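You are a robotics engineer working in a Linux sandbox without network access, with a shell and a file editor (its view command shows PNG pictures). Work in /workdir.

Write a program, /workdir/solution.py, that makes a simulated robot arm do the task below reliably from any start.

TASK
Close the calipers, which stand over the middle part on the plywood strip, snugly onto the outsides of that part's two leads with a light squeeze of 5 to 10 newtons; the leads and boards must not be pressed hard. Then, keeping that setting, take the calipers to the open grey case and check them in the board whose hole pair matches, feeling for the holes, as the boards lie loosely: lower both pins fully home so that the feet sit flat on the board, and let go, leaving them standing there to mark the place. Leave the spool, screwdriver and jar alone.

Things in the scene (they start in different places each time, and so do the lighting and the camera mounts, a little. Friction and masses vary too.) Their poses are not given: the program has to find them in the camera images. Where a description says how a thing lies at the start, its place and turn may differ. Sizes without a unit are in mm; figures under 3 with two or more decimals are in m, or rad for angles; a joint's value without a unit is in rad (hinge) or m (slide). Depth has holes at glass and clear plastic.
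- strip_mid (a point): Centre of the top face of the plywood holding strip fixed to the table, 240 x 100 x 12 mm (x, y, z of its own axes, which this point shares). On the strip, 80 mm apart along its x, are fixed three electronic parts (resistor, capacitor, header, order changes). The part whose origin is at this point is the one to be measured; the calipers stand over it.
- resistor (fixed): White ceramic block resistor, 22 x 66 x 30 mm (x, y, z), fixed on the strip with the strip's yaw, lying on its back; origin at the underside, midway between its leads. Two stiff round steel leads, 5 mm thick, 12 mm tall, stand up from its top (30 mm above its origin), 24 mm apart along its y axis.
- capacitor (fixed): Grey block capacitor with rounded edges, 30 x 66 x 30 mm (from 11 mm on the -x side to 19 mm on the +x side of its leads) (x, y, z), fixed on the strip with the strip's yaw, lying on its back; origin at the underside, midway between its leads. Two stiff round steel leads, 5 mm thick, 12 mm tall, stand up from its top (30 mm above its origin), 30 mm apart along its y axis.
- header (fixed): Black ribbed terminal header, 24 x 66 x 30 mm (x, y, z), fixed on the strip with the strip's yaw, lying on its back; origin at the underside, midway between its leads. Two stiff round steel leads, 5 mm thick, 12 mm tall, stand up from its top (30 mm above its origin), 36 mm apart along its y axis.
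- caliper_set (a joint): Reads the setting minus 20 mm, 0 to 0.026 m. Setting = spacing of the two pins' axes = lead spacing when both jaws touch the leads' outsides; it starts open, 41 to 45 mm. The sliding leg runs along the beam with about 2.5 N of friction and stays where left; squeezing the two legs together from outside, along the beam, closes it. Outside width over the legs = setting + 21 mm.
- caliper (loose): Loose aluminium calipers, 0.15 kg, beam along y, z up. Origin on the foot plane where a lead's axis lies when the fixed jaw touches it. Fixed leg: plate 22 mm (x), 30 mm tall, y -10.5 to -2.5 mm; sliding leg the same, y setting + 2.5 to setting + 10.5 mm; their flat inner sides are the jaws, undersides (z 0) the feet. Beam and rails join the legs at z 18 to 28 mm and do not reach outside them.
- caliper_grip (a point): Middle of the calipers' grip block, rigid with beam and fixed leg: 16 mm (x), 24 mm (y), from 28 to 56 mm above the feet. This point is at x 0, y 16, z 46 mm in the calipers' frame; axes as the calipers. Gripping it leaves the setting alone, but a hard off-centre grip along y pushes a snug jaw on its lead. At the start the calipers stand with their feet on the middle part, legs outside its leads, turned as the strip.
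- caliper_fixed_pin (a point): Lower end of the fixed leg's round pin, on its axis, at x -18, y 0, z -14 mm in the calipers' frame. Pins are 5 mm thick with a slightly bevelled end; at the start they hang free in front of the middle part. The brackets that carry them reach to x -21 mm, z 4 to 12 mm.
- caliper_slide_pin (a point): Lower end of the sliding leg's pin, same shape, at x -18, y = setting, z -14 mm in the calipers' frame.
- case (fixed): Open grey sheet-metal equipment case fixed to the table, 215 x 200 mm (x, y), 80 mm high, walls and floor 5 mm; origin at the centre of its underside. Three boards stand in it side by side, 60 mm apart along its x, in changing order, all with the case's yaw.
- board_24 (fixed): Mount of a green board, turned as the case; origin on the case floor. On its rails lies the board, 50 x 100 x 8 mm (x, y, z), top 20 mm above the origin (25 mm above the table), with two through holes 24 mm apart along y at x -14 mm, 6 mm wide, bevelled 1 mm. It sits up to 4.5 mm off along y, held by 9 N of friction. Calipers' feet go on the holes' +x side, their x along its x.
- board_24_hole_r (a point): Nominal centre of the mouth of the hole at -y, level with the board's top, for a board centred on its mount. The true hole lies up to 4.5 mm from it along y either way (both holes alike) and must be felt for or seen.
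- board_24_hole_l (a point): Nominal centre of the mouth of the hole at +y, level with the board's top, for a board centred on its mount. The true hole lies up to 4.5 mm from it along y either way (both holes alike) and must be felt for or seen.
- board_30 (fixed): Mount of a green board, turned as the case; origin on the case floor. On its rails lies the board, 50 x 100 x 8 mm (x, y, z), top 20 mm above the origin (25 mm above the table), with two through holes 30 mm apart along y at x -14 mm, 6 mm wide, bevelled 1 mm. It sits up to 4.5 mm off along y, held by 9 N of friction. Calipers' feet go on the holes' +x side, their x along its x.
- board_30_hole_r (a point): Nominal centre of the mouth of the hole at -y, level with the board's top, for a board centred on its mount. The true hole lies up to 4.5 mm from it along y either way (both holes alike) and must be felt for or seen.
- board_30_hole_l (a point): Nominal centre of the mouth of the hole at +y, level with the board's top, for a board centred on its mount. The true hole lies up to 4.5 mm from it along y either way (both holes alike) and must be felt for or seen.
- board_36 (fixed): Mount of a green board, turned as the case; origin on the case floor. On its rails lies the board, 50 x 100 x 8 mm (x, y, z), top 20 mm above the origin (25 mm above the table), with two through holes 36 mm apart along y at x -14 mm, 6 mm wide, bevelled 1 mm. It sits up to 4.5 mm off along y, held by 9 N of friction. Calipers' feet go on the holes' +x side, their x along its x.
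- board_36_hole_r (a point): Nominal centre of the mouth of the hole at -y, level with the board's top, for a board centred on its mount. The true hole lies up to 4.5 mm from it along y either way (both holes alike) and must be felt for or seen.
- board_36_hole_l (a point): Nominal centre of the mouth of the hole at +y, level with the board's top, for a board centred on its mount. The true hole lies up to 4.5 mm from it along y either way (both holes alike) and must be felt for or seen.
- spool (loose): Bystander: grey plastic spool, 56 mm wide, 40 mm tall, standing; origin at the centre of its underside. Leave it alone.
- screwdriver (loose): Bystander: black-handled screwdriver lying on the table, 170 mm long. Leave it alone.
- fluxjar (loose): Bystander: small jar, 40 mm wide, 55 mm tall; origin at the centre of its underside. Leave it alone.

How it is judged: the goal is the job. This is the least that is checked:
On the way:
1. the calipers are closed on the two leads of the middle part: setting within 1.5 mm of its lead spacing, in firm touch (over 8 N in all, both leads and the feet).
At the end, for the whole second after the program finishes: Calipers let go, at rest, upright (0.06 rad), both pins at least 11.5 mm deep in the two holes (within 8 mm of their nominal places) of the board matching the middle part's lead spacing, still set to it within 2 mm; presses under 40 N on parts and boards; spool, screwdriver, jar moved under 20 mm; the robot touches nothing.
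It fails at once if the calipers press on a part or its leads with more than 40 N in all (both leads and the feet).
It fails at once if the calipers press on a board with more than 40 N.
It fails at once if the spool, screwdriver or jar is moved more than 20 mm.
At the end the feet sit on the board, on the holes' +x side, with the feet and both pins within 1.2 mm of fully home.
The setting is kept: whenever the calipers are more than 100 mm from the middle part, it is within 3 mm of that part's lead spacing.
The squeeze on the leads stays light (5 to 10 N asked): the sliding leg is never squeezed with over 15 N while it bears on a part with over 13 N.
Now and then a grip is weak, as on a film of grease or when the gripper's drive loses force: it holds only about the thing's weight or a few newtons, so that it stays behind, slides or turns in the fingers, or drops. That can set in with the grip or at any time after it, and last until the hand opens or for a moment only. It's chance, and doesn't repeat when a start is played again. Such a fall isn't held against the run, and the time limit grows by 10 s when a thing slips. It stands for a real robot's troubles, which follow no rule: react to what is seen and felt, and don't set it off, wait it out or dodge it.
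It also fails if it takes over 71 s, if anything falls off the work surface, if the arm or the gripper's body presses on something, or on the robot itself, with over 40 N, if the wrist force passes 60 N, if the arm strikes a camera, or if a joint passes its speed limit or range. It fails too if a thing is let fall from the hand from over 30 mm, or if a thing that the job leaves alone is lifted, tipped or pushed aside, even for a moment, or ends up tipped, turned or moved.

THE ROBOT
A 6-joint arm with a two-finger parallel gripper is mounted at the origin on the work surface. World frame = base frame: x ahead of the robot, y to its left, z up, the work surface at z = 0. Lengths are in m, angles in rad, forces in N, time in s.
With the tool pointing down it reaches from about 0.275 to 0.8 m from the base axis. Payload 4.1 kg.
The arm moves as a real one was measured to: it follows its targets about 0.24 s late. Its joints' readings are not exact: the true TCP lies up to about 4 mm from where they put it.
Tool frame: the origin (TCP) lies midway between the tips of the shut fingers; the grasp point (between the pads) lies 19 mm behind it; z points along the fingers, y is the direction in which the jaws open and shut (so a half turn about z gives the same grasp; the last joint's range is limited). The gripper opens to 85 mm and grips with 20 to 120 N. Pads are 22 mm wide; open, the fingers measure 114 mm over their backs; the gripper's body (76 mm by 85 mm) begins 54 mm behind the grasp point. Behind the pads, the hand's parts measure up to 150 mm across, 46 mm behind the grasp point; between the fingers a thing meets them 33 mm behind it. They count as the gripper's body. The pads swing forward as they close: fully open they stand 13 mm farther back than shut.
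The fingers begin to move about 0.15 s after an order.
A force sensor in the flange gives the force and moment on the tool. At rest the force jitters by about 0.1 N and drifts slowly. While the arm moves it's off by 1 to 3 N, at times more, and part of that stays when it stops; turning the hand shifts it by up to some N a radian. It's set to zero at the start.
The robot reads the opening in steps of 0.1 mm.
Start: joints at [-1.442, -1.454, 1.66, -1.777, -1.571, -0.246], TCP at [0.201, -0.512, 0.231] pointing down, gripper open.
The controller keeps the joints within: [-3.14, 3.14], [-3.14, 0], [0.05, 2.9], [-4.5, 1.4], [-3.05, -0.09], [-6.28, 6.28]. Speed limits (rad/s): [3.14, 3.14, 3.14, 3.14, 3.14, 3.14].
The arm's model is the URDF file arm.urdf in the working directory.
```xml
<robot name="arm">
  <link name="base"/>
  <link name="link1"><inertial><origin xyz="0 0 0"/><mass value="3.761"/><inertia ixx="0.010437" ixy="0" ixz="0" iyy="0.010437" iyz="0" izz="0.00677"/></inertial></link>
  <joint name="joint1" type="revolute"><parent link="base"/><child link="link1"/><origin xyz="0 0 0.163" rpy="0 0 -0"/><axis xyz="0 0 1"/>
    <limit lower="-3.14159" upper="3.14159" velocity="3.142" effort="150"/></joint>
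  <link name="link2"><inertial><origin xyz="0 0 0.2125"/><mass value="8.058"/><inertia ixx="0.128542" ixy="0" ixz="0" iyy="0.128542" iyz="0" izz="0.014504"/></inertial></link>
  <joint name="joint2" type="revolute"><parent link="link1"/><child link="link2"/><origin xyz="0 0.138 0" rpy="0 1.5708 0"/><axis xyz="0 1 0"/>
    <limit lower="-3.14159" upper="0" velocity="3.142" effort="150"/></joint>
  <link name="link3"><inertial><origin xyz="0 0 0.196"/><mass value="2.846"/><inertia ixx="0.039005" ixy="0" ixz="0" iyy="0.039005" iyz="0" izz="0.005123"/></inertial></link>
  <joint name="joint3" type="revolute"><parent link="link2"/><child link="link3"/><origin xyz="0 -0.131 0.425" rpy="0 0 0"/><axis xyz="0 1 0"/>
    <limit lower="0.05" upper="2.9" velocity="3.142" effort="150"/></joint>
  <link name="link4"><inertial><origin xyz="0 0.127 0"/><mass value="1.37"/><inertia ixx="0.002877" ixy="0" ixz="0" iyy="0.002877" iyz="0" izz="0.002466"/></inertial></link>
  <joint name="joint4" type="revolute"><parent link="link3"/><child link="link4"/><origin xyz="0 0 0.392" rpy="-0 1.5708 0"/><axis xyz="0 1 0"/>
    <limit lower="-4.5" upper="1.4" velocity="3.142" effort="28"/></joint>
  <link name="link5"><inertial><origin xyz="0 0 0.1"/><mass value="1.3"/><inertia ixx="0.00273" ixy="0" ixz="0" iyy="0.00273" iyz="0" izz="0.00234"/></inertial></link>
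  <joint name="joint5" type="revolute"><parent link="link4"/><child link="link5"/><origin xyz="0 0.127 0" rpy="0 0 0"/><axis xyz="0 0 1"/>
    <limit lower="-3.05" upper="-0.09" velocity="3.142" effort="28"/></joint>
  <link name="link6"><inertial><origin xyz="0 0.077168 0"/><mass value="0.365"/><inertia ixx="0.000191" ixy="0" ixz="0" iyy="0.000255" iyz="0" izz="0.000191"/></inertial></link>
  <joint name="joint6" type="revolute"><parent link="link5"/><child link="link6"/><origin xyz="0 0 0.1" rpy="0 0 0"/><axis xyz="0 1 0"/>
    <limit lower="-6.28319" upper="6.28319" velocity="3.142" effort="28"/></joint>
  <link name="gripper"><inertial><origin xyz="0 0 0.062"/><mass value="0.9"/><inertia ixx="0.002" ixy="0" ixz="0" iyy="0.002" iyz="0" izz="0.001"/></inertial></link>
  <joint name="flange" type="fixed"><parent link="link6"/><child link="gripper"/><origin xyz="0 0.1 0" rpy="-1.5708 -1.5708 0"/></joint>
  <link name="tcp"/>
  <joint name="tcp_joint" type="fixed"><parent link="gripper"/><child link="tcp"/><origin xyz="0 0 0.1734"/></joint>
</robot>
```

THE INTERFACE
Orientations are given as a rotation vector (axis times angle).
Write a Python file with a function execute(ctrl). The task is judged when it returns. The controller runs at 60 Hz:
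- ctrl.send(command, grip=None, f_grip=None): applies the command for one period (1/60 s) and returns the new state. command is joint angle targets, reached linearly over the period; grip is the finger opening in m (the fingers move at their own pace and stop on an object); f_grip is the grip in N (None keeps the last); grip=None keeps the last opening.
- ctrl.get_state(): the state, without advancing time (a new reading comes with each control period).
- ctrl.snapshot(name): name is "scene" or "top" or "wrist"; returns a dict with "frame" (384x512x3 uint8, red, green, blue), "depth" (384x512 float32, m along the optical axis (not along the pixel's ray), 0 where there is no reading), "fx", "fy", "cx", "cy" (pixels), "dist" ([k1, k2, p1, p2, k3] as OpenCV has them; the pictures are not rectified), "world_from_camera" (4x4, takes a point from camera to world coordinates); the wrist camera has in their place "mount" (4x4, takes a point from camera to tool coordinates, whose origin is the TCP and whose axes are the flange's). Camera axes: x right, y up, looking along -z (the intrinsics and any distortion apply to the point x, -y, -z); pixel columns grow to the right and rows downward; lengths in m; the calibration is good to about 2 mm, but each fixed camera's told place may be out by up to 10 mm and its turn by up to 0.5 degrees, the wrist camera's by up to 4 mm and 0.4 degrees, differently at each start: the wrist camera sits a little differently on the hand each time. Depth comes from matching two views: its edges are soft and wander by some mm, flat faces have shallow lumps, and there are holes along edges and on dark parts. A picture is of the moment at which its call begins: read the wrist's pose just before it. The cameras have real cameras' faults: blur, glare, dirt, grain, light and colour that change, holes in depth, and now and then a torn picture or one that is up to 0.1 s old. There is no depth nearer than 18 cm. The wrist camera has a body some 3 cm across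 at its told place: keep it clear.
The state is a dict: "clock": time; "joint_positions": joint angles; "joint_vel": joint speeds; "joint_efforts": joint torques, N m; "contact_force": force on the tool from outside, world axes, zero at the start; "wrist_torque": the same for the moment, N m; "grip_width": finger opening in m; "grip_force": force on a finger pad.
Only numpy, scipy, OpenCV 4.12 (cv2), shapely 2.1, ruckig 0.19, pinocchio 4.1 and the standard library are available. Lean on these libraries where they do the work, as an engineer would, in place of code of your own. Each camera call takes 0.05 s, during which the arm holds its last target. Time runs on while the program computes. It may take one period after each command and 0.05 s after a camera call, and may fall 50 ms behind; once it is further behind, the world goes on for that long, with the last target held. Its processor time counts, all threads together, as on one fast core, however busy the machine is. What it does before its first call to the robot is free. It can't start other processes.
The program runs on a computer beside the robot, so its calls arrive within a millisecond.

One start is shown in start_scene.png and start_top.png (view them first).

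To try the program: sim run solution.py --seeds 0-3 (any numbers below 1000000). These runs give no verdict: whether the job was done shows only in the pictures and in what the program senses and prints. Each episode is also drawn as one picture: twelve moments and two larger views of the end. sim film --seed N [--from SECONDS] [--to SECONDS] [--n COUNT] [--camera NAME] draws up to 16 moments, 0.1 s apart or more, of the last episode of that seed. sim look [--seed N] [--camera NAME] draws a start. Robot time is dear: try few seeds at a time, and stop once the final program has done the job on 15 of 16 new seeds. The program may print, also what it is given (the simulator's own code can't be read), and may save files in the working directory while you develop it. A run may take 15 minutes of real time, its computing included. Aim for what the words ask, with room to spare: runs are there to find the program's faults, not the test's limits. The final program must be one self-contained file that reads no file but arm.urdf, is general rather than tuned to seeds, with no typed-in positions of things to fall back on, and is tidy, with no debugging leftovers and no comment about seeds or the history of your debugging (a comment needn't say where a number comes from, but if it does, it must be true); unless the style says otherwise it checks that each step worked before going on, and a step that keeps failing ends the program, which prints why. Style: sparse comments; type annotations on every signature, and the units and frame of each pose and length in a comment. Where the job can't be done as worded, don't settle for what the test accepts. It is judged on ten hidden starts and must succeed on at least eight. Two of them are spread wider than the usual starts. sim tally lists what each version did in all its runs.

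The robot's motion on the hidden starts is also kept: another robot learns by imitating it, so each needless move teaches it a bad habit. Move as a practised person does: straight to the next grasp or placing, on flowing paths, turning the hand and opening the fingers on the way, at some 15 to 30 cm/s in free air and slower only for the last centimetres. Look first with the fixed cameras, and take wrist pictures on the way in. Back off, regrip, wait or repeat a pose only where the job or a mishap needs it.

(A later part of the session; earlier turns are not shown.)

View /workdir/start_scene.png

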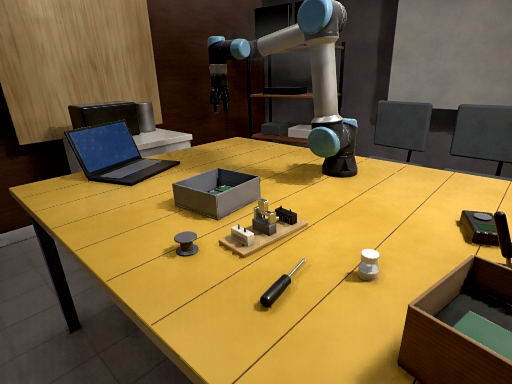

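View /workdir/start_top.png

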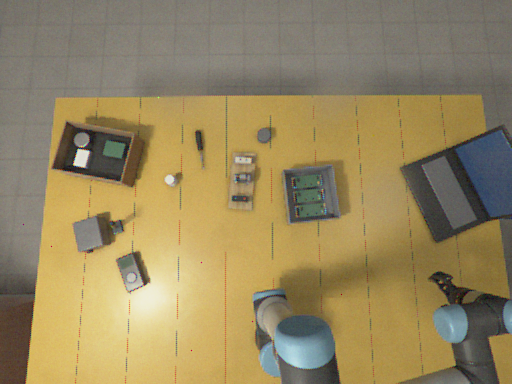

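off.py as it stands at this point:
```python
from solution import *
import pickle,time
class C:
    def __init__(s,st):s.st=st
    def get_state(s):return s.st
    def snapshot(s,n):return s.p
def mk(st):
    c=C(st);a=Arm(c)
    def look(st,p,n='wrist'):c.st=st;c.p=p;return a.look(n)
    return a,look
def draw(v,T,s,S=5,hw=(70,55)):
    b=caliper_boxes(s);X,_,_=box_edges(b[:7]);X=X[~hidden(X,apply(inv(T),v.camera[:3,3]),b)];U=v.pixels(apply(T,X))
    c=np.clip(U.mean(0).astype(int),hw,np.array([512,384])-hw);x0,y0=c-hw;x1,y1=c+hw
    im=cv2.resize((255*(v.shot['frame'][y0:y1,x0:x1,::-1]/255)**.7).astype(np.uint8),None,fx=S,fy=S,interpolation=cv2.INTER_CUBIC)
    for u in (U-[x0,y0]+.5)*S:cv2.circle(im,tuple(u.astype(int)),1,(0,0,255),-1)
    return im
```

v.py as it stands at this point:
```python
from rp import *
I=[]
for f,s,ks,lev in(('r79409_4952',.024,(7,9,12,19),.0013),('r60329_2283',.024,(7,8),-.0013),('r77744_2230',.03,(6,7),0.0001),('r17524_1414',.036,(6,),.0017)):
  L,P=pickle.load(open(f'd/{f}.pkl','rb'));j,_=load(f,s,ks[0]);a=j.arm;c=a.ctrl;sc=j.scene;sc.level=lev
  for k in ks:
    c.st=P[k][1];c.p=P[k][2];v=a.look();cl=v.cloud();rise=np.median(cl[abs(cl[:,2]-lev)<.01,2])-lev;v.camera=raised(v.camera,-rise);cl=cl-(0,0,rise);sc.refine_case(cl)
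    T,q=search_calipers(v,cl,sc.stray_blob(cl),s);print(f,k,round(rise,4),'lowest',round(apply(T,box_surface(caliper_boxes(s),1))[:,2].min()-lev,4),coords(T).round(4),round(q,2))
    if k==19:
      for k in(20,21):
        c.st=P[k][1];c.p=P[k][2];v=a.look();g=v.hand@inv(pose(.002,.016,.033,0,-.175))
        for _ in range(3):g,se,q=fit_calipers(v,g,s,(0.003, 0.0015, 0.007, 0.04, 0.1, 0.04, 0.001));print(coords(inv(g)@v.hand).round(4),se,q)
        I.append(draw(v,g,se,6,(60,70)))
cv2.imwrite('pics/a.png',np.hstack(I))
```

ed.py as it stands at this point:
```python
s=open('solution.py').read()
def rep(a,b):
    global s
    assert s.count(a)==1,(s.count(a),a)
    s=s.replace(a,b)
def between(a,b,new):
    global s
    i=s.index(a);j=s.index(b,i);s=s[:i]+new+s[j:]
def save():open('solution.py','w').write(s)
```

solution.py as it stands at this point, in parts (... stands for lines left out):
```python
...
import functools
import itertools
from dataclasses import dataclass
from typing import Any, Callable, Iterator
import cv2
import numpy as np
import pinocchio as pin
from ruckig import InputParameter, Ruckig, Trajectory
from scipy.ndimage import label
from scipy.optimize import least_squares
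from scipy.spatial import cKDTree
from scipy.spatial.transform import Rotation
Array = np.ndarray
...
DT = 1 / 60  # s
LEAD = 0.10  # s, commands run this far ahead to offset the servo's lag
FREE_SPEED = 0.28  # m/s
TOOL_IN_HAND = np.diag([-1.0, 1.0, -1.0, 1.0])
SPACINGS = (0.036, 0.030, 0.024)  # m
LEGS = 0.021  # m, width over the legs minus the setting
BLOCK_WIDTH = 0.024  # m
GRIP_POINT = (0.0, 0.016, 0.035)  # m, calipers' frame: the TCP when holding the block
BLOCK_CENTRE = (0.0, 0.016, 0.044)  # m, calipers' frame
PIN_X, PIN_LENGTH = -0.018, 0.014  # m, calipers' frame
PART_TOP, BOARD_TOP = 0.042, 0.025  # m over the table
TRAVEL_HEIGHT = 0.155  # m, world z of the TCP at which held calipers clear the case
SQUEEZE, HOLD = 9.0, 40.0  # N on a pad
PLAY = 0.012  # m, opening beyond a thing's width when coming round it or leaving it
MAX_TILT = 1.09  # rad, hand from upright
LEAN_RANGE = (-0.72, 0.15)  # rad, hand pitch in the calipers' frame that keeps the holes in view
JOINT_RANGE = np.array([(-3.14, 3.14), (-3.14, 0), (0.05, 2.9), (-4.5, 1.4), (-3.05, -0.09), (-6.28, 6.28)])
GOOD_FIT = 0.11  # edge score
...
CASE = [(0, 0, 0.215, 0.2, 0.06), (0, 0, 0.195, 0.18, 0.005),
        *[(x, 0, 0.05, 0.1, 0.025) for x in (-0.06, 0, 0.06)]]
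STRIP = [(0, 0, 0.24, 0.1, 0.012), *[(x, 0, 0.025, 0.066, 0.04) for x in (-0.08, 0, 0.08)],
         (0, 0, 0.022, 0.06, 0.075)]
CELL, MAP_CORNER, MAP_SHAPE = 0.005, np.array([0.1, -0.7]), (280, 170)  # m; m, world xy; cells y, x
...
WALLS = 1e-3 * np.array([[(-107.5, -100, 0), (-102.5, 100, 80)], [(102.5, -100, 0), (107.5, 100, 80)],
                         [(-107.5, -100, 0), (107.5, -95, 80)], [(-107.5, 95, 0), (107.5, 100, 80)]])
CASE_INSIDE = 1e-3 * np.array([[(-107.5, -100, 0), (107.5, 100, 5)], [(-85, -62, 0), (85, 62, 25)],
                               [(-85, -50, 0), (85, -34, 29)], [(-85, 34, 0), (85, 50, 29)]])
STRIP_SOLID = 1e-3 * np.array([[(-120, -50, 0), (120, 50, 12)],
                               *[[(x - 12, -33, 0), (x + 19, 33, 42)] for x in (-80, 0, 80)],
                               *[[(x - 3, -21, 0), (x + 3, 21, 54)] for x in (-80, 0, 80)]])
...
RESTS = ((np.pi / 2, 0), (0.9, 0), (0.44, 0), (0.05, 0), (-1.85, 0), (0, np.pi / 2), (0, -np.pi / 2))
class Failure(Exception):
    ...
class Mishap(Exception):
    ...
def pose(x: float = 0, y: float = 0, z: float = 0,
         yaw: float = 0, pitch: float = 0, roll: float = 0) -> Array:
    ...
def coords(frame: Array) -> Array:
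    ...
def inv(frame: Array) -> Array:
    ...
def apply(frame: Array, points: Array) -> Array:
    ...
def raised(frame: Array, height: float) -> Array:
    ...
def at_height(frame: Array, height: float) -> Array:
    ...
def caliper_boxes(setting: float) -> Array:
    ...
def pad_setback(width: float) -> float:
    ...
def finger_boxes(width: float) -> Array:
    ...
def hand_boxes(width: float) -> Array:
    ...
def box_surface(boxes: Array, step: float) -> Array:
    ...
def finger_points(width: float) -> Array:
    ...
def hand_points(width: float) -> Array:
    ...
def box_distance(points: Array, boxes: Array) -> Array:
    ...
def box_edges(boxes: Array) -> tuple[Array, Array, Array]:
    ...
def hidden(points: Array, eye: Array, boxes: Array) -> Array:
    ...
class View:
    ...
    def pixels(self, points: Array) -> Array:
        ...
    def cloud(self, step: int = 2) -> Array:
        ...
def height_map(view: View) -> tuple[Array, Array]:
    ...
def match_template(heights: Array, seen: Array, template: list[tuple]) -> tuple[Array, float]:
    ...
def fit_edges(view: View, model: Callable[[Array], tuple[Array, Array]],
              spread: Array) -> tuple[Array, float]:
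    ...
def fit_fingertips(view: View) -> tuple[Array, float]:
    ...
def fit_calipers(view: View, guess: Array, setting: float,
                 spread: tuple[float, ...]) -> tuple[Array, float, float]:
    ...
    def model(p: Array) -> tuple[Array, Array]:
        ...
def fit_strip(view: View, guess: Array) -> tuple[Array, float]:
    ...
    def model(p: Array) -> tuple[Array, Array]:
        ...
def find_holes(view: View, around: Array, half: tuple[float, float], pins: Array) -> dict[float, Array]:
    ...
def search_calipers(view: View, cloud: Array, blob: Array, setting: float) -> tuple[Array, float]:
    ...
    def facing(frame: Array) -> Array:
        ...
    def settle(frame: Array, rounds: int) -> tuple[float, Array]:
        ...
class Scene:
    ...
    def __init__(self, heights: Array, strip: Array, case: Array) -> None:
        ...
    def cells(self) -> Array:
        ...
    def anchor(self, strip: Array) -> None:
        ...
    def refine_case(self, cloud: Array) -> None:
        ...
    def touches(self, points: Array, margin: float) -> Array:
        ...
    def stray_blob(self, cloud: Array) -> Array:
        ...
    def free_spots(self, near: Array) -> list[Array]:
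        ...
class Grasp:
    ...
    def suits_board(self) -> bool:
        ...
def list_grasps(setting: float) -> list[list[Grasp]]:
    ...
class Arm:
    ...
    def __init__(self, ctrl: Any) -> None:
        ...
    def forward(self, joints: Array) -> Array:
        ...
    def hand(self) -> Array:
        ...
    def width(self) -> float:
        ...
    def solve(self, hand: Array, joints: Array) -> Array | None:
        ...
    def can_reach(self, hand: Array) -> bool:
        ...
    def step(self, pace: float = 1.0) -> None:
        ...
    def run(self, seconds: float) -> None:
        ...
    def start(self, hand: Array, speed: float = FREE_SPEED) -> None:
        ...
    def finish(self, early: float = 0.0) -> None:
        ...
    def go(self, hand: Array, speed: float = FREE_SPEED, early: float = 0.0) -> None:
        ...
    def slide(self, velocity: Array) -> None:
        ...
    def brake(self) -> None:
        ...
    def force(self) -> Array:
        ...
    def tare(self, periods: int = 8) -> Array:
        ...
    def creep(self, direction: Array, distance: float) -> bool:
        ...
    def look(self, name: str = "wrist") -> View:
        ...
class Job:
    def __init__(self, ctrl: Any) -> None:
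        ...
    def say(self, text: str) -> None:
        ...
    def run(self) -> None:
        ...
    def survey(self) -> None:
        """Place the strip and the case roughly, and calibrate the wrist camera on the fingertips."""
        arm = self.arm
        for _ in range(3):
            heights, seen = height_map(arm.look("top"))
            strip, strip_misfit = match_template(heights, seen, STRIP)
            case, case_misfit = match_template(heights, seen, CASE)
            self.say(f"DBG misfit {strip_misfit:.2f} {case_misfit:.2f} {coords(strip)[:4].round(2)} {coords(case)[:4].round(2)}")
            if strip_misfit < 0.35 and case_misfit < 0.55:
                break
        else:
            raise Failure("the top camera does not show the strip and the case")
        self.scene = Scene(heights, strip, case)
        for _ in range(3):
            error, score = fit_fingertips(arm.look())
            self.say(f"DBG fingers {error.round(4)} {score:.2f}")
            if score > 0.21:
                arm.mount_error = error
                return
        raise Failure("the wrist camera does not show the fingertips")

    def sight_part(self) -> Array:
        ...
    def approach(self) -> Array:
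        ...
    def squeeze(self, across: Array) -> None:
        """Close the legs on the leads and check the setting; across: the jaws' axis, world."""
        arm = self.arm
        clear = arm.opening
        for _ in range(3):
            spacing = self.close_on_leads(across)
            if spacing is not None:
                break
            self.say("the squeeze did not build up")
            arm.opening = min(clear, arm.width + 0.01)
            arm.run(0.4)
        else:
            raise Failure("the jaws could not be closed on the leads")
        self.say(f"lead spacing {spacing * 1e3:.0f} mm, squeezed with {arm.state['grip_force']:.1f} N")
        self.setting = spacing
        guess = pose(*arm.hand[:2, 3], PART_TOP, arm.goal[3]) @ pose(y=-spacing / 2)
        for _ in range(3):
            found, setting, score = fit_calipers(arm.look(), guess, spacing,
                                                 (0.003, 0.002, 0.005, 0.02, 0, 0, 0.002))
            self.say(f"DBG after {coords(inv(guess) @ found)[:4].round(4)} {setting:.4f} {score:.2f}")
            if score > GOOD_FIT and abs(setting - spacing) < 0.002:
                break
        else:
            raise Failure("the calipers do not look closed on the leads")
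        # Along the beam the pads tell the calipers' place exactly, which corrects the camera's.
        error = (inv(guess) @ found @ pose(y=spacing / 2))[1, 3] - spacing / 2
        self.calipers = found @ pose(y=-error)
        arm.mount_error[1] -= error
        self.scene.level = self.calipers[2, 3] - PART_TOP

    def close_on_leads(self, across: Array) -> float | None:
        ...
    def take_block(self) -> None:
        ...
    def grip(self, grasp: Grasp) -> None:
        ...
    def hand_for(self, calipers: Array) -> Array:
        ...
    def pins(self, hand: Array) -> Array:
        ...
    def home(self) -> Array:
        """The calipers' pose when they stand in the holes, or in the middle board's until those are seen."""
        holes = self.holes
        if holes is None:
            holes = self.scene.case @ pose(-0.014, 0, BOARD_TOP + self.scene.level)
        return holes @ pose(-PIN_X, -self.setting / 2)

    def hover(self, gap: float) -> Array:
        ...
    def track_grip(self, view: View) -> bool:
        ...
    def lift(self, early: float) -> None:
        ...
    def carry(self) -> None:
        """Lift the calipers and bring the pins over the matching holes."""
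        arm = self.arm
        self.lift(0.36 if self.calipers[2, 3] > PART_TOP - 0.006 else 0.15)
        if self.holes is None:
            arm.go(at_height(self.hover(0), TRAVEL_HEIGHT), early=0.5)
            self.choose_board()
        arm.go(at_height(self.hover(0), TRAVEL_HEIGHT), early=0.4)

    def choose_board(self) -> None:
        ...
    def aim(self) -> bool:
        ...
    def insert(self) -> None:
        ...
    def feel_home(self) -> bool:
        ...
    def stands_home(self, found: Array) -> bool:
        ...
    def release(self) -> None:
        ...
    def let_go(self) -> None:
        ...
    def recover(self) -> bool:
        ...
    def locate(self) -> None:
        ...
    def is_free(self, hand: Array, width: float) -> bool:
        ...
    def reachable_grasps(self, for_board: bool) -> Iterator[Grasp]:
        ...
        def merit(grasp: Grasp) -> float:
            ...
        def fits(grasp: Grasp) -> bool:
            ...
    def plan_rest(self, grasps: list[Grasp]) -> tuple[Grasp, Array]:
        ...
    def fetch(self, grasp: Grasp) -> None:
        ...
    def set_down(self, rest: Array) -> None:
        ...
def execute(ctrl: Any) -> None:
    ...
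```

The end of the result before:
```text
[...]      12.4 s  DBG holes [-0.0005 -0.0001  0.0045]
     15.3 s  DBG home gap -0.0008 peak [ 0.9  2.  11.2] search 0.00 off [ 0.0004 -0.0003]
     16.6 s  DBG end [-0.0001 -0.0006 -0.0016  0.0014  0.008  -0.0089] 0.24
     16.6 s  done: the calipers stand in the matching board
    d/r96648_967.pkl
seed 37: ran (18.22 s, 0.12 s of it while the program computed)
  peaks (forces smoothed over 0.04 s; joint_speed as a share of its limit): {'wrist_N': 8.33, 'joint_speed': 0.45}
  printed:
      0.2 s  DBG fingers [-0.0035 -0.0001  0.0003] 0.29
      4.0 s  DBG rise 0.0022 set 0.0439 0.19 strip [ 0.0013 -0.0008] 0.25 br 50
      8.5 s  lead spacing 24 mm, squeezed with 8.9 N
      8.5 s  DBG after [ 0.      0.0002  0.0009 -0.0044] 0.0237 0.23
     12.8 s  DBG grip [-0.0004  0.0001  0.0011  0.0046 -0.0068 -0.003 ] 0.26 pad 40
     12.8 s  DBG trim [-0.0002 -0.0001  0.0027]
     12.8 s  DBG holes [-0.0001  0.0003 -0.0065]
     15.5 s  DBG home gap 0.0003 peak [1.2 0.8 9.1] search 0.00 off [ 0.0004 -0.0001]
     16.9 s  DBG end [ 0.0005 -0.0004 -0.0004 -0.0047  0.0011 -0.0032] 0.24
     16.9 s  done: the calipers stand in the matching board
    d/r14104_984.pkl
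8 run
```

```bash
cd /workdir; cat > v.py <<'E'
from off import *
im=np.full((900,1700,3),255,np.uint8);E=[]
for n,f in enumerate('r85423_882 r7187_926 r10152_1047 r80050_948 r17618_963 r99934_900 r96648_967 r14104_984'.split()):
  L,P=pickle.load(open(f'd/{f}.pkl','rb'));a,look=mk(L[0][2])
  t=np.array([s['clock'] for q,g,s in L]);H=np.array([a.forward(s['joint_positions']) for q,g,s in L]);X=H[:,:3,3]
  F=np.einsum('ni,nij->nj',np.array([s['contact_force'] for q,g,s in L]),H[:,:3,:3]);pad=np.array([s['grip_force'] for q,g,s in L]);w=np.array([s['grip_width'] for q,g,s in L])
  k=np.flatnonzero((pad>1)&(w>.04));F0=F[k[0]-20:k[0]-8].mean(0);d=F[k]-F0
  g=np.flatnonzero(pad>30)[0]
  print(f,'pad max',pad[k].max().round(1),'one pad',(pad[k]+abs(d[:,1])/2).max().round(1),'side',abs(d[:,1]).max().round(1),'z',d[:,2].max().round(1),'s>5N',(np.sum(pad[k]>5)/60).round(2),'grip',abs(F[g-3:g+8]-F[g-15:g-5].mean(0)).max(0).round(1),'between',pad[k[-1]+2:g-5].max())
  E.append(P[-1][2]['frame'][60:300,140:380,::-1])
  if n<3:
    v=np.linalg.norm(np.diff(X,axis=0),axis=1)/np.diff(t)
    for y,c in((v*800,(0,0,255)),(X[1:,2]*1000,(255,0,0)),(w[1:]*2000,(0,150,0)),(pad[1:]*4,(0,0,0))):cv2.polylines(im,[np.c_[t[1:]*90,n*300+290-y].astype(np.int32)],False,c)
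cv2.imwrite('pics/a.png',im);cv2.imwrite('pics/b.png',cv2.resize(np.vstack([np.hstack(E[:4]),np.hstack(E[4:])]),None,fx=1.8,fy=1.8))
E
python3 v.py
```

View /workdir/pics/a.png

View /workdir/pics/b.png

```text
r85423_882 pad max 8.7 one pad 9.0 side 0.9 z 2.6 s>5N 0.67 grip [0.7 0.7 2.6] between 0.0
r7187_926 pad max 8.8 one pad 9.0 side 2.1 z 1.9 s>5N 0.82 grip [0.6 0.9 1.3] between 0.0
r10152_1047 pad max 8.8 one pad 9.4 side 5.7 z 3.6 s>5N 0.92 grip [0.9 0.8 1.8] between 0.0
r80050_948 pad max 8.9 one pad 9.2 side 3.3 z 2.1 s>5N 0.8 grip [0.4 0.9 1.2] between 0.0
r17618_963 pad max 8.9 one pad 9.3 side 3.6 z 2.0 s>5N 0.83 grip [0.8 1.  1.6] between 0.0
r99934_900 pad max 8.9 one pad 9.1 side 3.4 z 2.3 s>5N 0.9 grip [1.3 0.4 2. ] between 0.0
r96648_967 pad max 8.9 one pad 9.2 side 5.1 z 2.9 s>5N 0.75 grip [1.4 1.5 5.7] between 0.0
r14104_984 pad max 8.9 one pad 9.4 side 6.2 z 2.6 s>5N 0.9 grip [1.1 0.9 1.5] between 0.0
```

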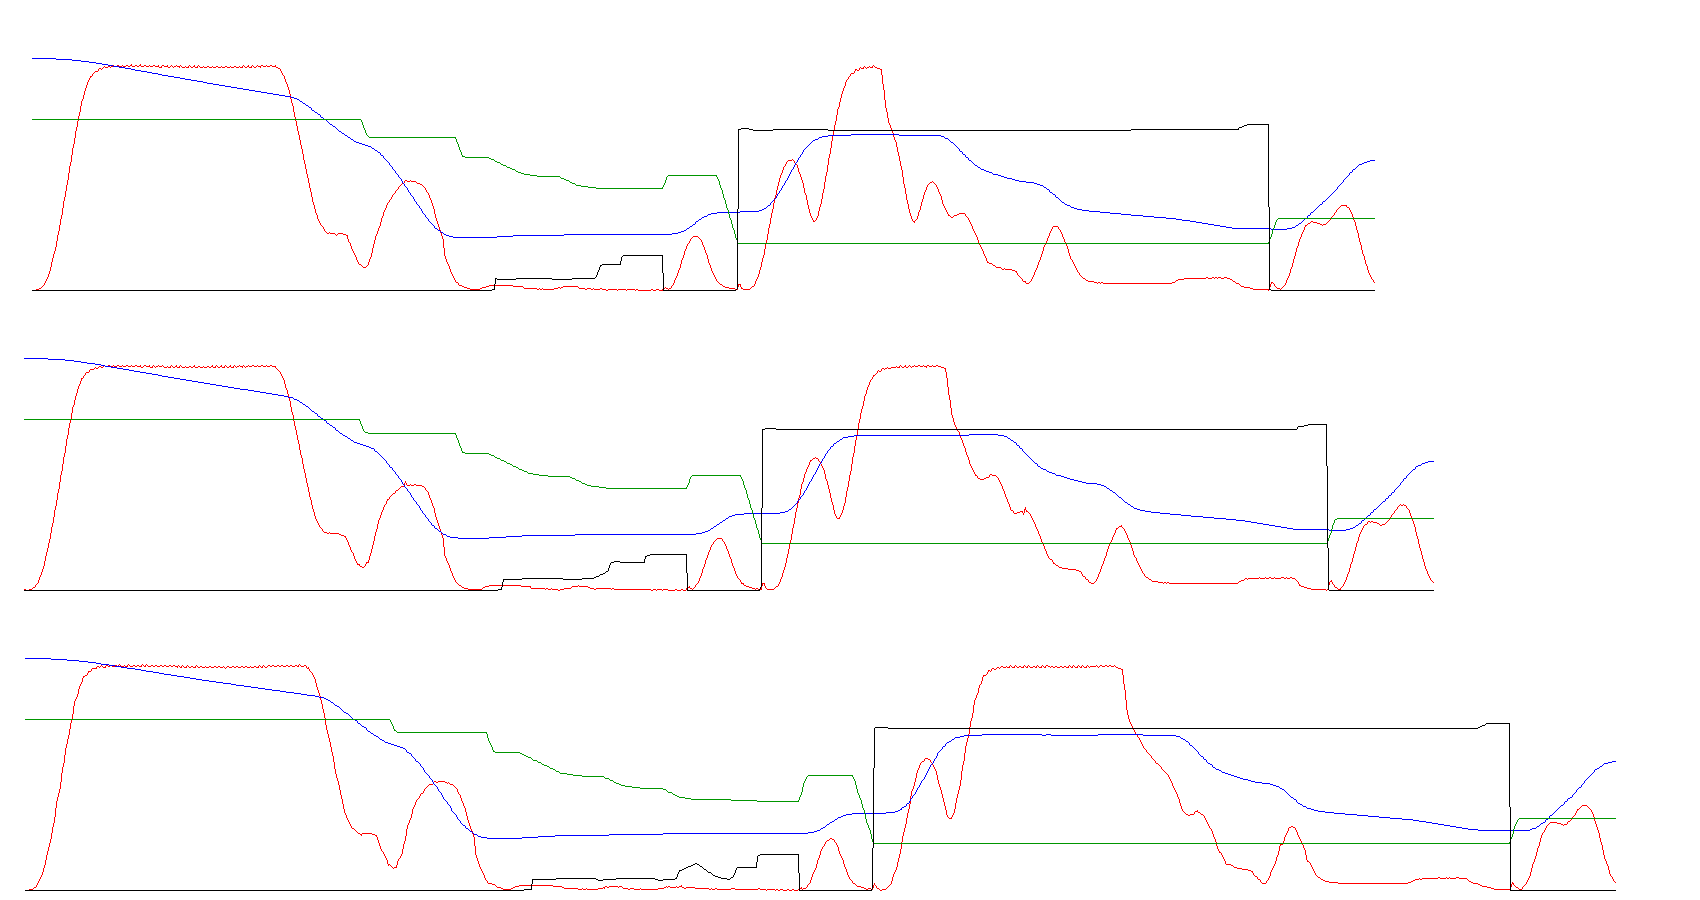

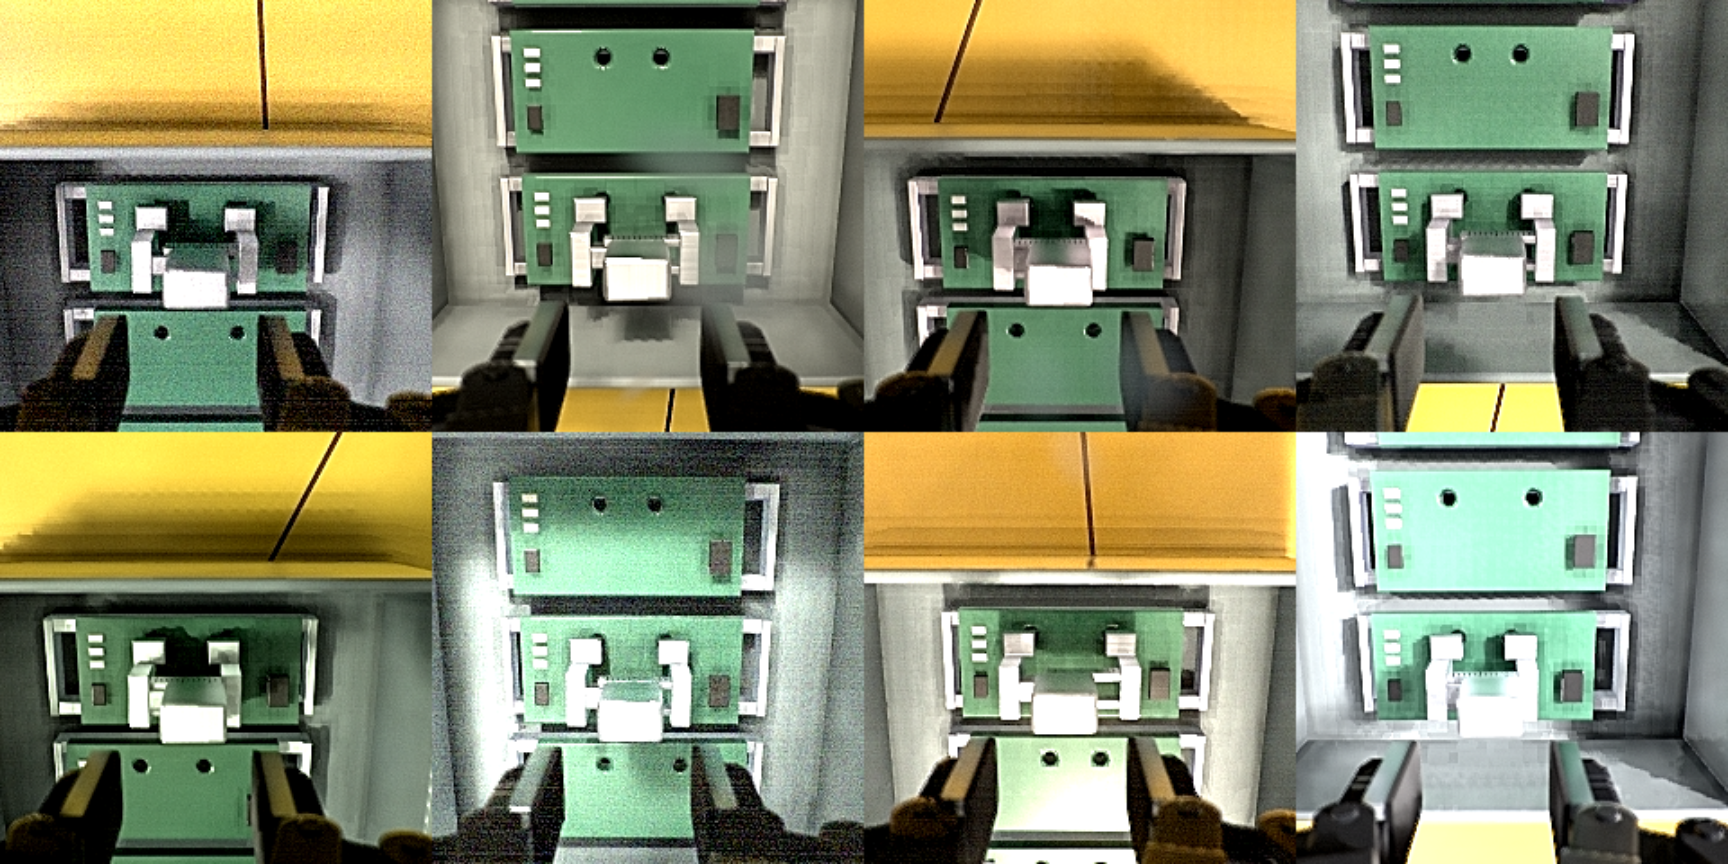

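```bash
cd /workdir; cat > v.py <<'E'
from off import *
import glob,solution
for f in sorted(glob.glob('d/r*.pkl')):
  L,P=pickle.load(open(f,'rb'));a,look=mk(L[0][2])
  H,M=height_map(look(*P[0][1:],'top'));T,m=match_template(H,M,CASE);y=coords(T)[3]
  rad=np.radians;np.radians=lambda x:np.array([y+np.pi/2]);m90=match_template(H,M,CASE)[1];np.radians=rad
  pad=np.array([s['grip_force'] for q,g,s in L]);G=np.array([g for q,g,s in L]);n=np.flatnonzero(pad>30)[0];pad=pad[:n];G=G[:n]
  k=np.flatnonzero(pad>1);pr=[round(pad[i[-1]],1) for sp in SPACINGS for i in [np.flatnonzero(abs(G-(sp+LEGS-.00045))<1e-7)] if len(i)]
  print(f,round(m,2),round(m90,2),'slide',np.median(pad[k[:15]]).round(1),'probe',pr)
E
OMP_NUM_THREADS=1 python3 v.py
python3 - <<'E'
from ed import *
between("        # Along the beam the pads","        self.scene.level",'''        # Along the beam the pads tell the calipers' place better than the camera does.
        self.calipers = found @ pose(y=spacing / 2 - (inv(guess) @ found @ pose(y=spacing / 2))[1, 3])
''')
rep("self.lift(0.36 if","self.lift(0.48 if")
rep("strip_misfit < 0.35 and case_misfit < 0.55","strip_misfit < 0.45 and case_misfit < 0.65")
save()
E
(cat solution.py harness.txt drop.txt; echo "TAG='c';DELAYS=[(0.05,.3,.027),(1.5,.06,.0245),(3.0,.075,.0245),(4.2,.06,.0245)]") > t.py; sim run t.py --seeds 40-43 | grep -v -E "misfit|fingers \[|close|rise|after|pair"
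```

```text
d/r10152_1047.pkl 0.3 0.54 slide 2.6 probe [np.float64(2.9), np.float64(2.9), np.float64(5.7)]
d/r14104_984.pkl 0.3 0.51 slide 2.6 probe [np.float64(2.8), np.float64(2.8), np.float64(5.6)]
d/r17524_1414.pkl 0.36 0.6 slide 2.6 probe [np.float64(5.3)]
d/r17524_780.pkl 0.36 0.6 slide 2.6 probe [np.float64(5.4)]
d/r17618_963.pkl 0.33 0.58 slide 2.6 probe [np.float64(2.8), np.float64(2.8), np.float64(5.4)]
d/r26166_895.pkl 0.31 0.6 slide 2.7 probe []
d/r44819_869.pkl 0.36 0.64 slide 2.7 probe []
d/r47830_628.pkl 0.31 0.68 slide 2.7 probe []
d/r48741_942.pkl 0.26 0.63 slide 2.7 probe [np.float64(7.8)]
d/r49990_940.pkl 0.25 0.59 slide 2.6 probe [np.float64(5.4)]
d/r58315_885.pkl 0.32 0.54 slide 2.8 probe []
d/r58888_3983.pkl 0.41 0.51 slide 2.7 probe [np.float64(8.2)]
d/r60329_2283.pkl 0.3 0.64 slide 2.6 probe [np.float64(2.8), np.float64(2.8), np.float64(5.5)]
d/r60329_955.pkl 0.3 0.64 slide 2.6 probe [np.float64(2.8), np.float64(2.8), np.float64(5.6)]
d/r7187_926.pkl 0.34 0.6 slide 2.7 probe [np.float64(2.9), np.float64(6.9)]
d/r77744_2230.pkl 0.41 0.57 slide 2.6 probe [np.float64(2.3), np.float64(5.6)]
d/r77744_880.pkl 0.41 0.57 slide 2.6 probe [np.float64(2.4), np.float64(5.6)]
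d/r79409_4952.pkl 0.32 0.62 slide 2.7 probe [np.float64(2.9), np.float64(2.9), np.float64(5.5)]
d/r79409_731.pkl 0.32 0.62 slide 2.7 probe [np.float64(2.9), np.float64(2.9), np.float64(5.5)]
d/r79861_641.pkl 0.29 0.53 slide 2.7 probe []
d/r80050_948.pkl 0.28 0.53 slide 2.6 probe [np.float64(2.8), np.float64(5.5)]
d/r81853_976.pkl 0.38 0.54 slide 2.7 probe [np.float64(2.9), np.float64(2.9), np.float64(6.6)]
d/r85423_882.pkl 0.35 0.53 slide 2.7 probe [np.float64(2.9), np.float64(6.4)]
d/r85714_975.pkl 0.25 0.66 slide 2.8 probe [np.float64(3.0), np.float64(2.9), np.float64(9.0)]
d/r96648_967.pkl 0.28 0.58 slide 2.6 probe [np.float64(5.5)]
d/r99934_900.pkl 0.34 0.55 slide 2.7 probe [np.float64(2.8), np.float64(6.0)]
seed 40: ran (36.18 s, 1.62 s of it while the program computed)
  peaks (forces smoothed over 0.04 s; joint_speed as a share of its limit): {'wrist_N': 6.6, 'joint_speed': 0.46}
  printed:
      8.4 s  lead spacing 24 mm, squeezed with 8.8 N
    HARNESS (3.0, 0.075, 0.0245)
     13.2 s  DBG grip [ 0.0044 -0.0004  0.0069  0.0029 -0.0358 -0.0102] 0.08 pad 41
     13.6 s  DBG wide [ 0.0285  0.0019  0.0024 -0.0289 -0.8492  0.0786] 0.22
     13.6 s  the calipers have shifted in the fingers
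     13.6 s  the calipers have turned too far in the fingers
     13.6 s  DBG rest [ 0.529 -0.02   0.014  0.     0.05   0.   ] hand [ 0.537 -0.003  0.056 -0.048  0.898 -0.089]
     19.7 s  DBG stayed [ 0.0011  0.0021  0.0003 -0.0226 -0.0178  0.0051] 0.12
     21.9 s  DBG blob 646
     21.9 s  DBG found [ 0.504 -0.027  0.012  3.556  1.549 -2.89 ] 0.19
     21.9 s  DBG fetch [ 0.542 -0.005  0.012  0.156  0.894 -0.009] rel [-0.001  0.016  0.041  0.    -0.698 -0.   ] 0.48
     30.7 s  DBG grip [ 0.0001  0.0003 -0.0025  0.0077 -0.0216  0.0094] 0.24 pad 42
     30.7 s  DBG holes [-0.      0.0006  0.0039]
     33.5 s  DBG home gap -0.0003 peak [2.  1.  7.2] search 0.00 off [ 0.0004 -0.0001]
     34.8 s  DBG end [ 0.0001 -0.0008  0.0003  0.     -0.005  -0.0158] 0.25
     34.8 s  done: the calipers stand in the matching board
    d/r62418_1960.pkl
seed 41: ran (17.52 s, 0.07 s of it while the program computed)
  peaks (forces smoothed over 0.04 s; joint_speed as a share of its limit): {'wrist_N': 13.81, 'joint_speed': 0.44}
  printed:
      6.8 s  lead spacing 36 mm, squeezed with 9.0 N
    HARNESS (1.5, 0.06, 0.0245)
     11.6 s  DBG grip [ 0.0001  0.0004 -0.0166 -0.002  -0.0034  0.0004] 0.21 pad 40
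     11.6 s  the calipers have shifted in the fingers
     11.6 s  DBG holes [ 0.003   0.0205 -0.0026]
     12.4 s  DBG grip [ 0.0007 -0.0005 -0.0027 -0.0048  0.0095 -0.0079] 0.24 pad 40
     12.4 s  DBG trim [ 0.0002 -0.0004 -0.002 ]
     12.4 s  DBG holes [ 0.0003  0.0001 -0.007 ]
     14.8 s  DBG home gap 0.0033 peak [ 3.7  2.8 15.2] search 0.00 off [ 0.0004 -0.0003]
     16.2 s  DBG end [ 0.0012 -0.0004 -0.0017 -0.0033 -0.0017 -0.0094] 0.24
     16.2 s  done: the calipers stand in the matching board
    d/r889_942.pkl
seed 42: ran (20.37 s, 0.15 s of it while the program computed)
  peaks (forces smoothed over 0.04 s; joint_speed as a share of its limit): {'wrist_N': 6.83, 'joint_speed': 0.41}
  printed:
      7.4 s  lead spacing 30 mm, squeezed with 8.7 N
    HARNESS (0.05, 0.3, 0.027)
      9.0 s  the calipers slipped out of the fingers
      9.5 s  DBG stayed [-0.     -0.0004 -0.0008 -0.0074  0.0111  0.0045] 0.20
      9.5 s  DBG fetch [ 0.58   0.197  0.079  0.15  -0.     0.   ] rel [ 0.     0.016  0.035  0.    -0.     0.   ] 0.80
     15.0 s  DBG grip [-0.0001 -0.0001 -0.0003  0.0011  0.0232  0.0013] 0.21 pad 41
     15.0 s  DBG trim [-0.0001 -0.0001  0.0051]
     15.0 s  DBG holes [-0.0005  0.0001  0.0004]
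     17.7 s  DBG home gap 0.0006 peak [1.7 1.4 8.4] search 0.00 off [ 0.0003 -0.0001]
     19.0 s  DBG end [ 0.0001 -0.0003 -0.     -0.0068  0.0101 -0.0075] 0.24
     19.0 s  done: the calipers stand in the matching board
    d/r44670_1108.pkl
seed 43: ran (16.4 s, 0.12 s of it while the program computed)
  peaks (forces smoothed over 0.04 s; joint_speed as a share of its limit): {'wrist_N': 13.92, 'joint_speed': 0.43}
  printed:
      7.6 s  lead spacing 30 mm, squeezed with 8.8 N
    HARNESS (4.2, 0.06, 0.0245)
     11.4 s  DBG grip [-0.     -0.0001 -0.0019 -0.0028  0.0096  0.001 ] 0.23 pad 40
     11.4 s  DBG trim [-0.0004  0.     -0.0033]
     11.4 s  DBG holes [ 0.0001  0.0003 -0.0014]
     13.7 s  DBG grip [ 0.      0.0004 -0.0076 -0.0053 -0.0138  0.0042] 0.21 pad 43
     13.7 s  the calipers have shifted in the fingers
     15.1 s  DBG end [ 0.0007  0.0001  0.0012 -0.0013 -0.0069  0.0018] 0.25
     15.1 s  done: the calipers stand in the matching board
    d/r4773_872.pkl
seed 40 drawn, picture: /workdir/pics/film_35_40.png
seed 41 drawn, picture: /workdir/pics/film_35_41.png
seed 42 drawn, picture: /workdir/pics/film_35_42.png
seed 43 drawn, picture: /workdir/pics/film_35_43.png
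4 run
```

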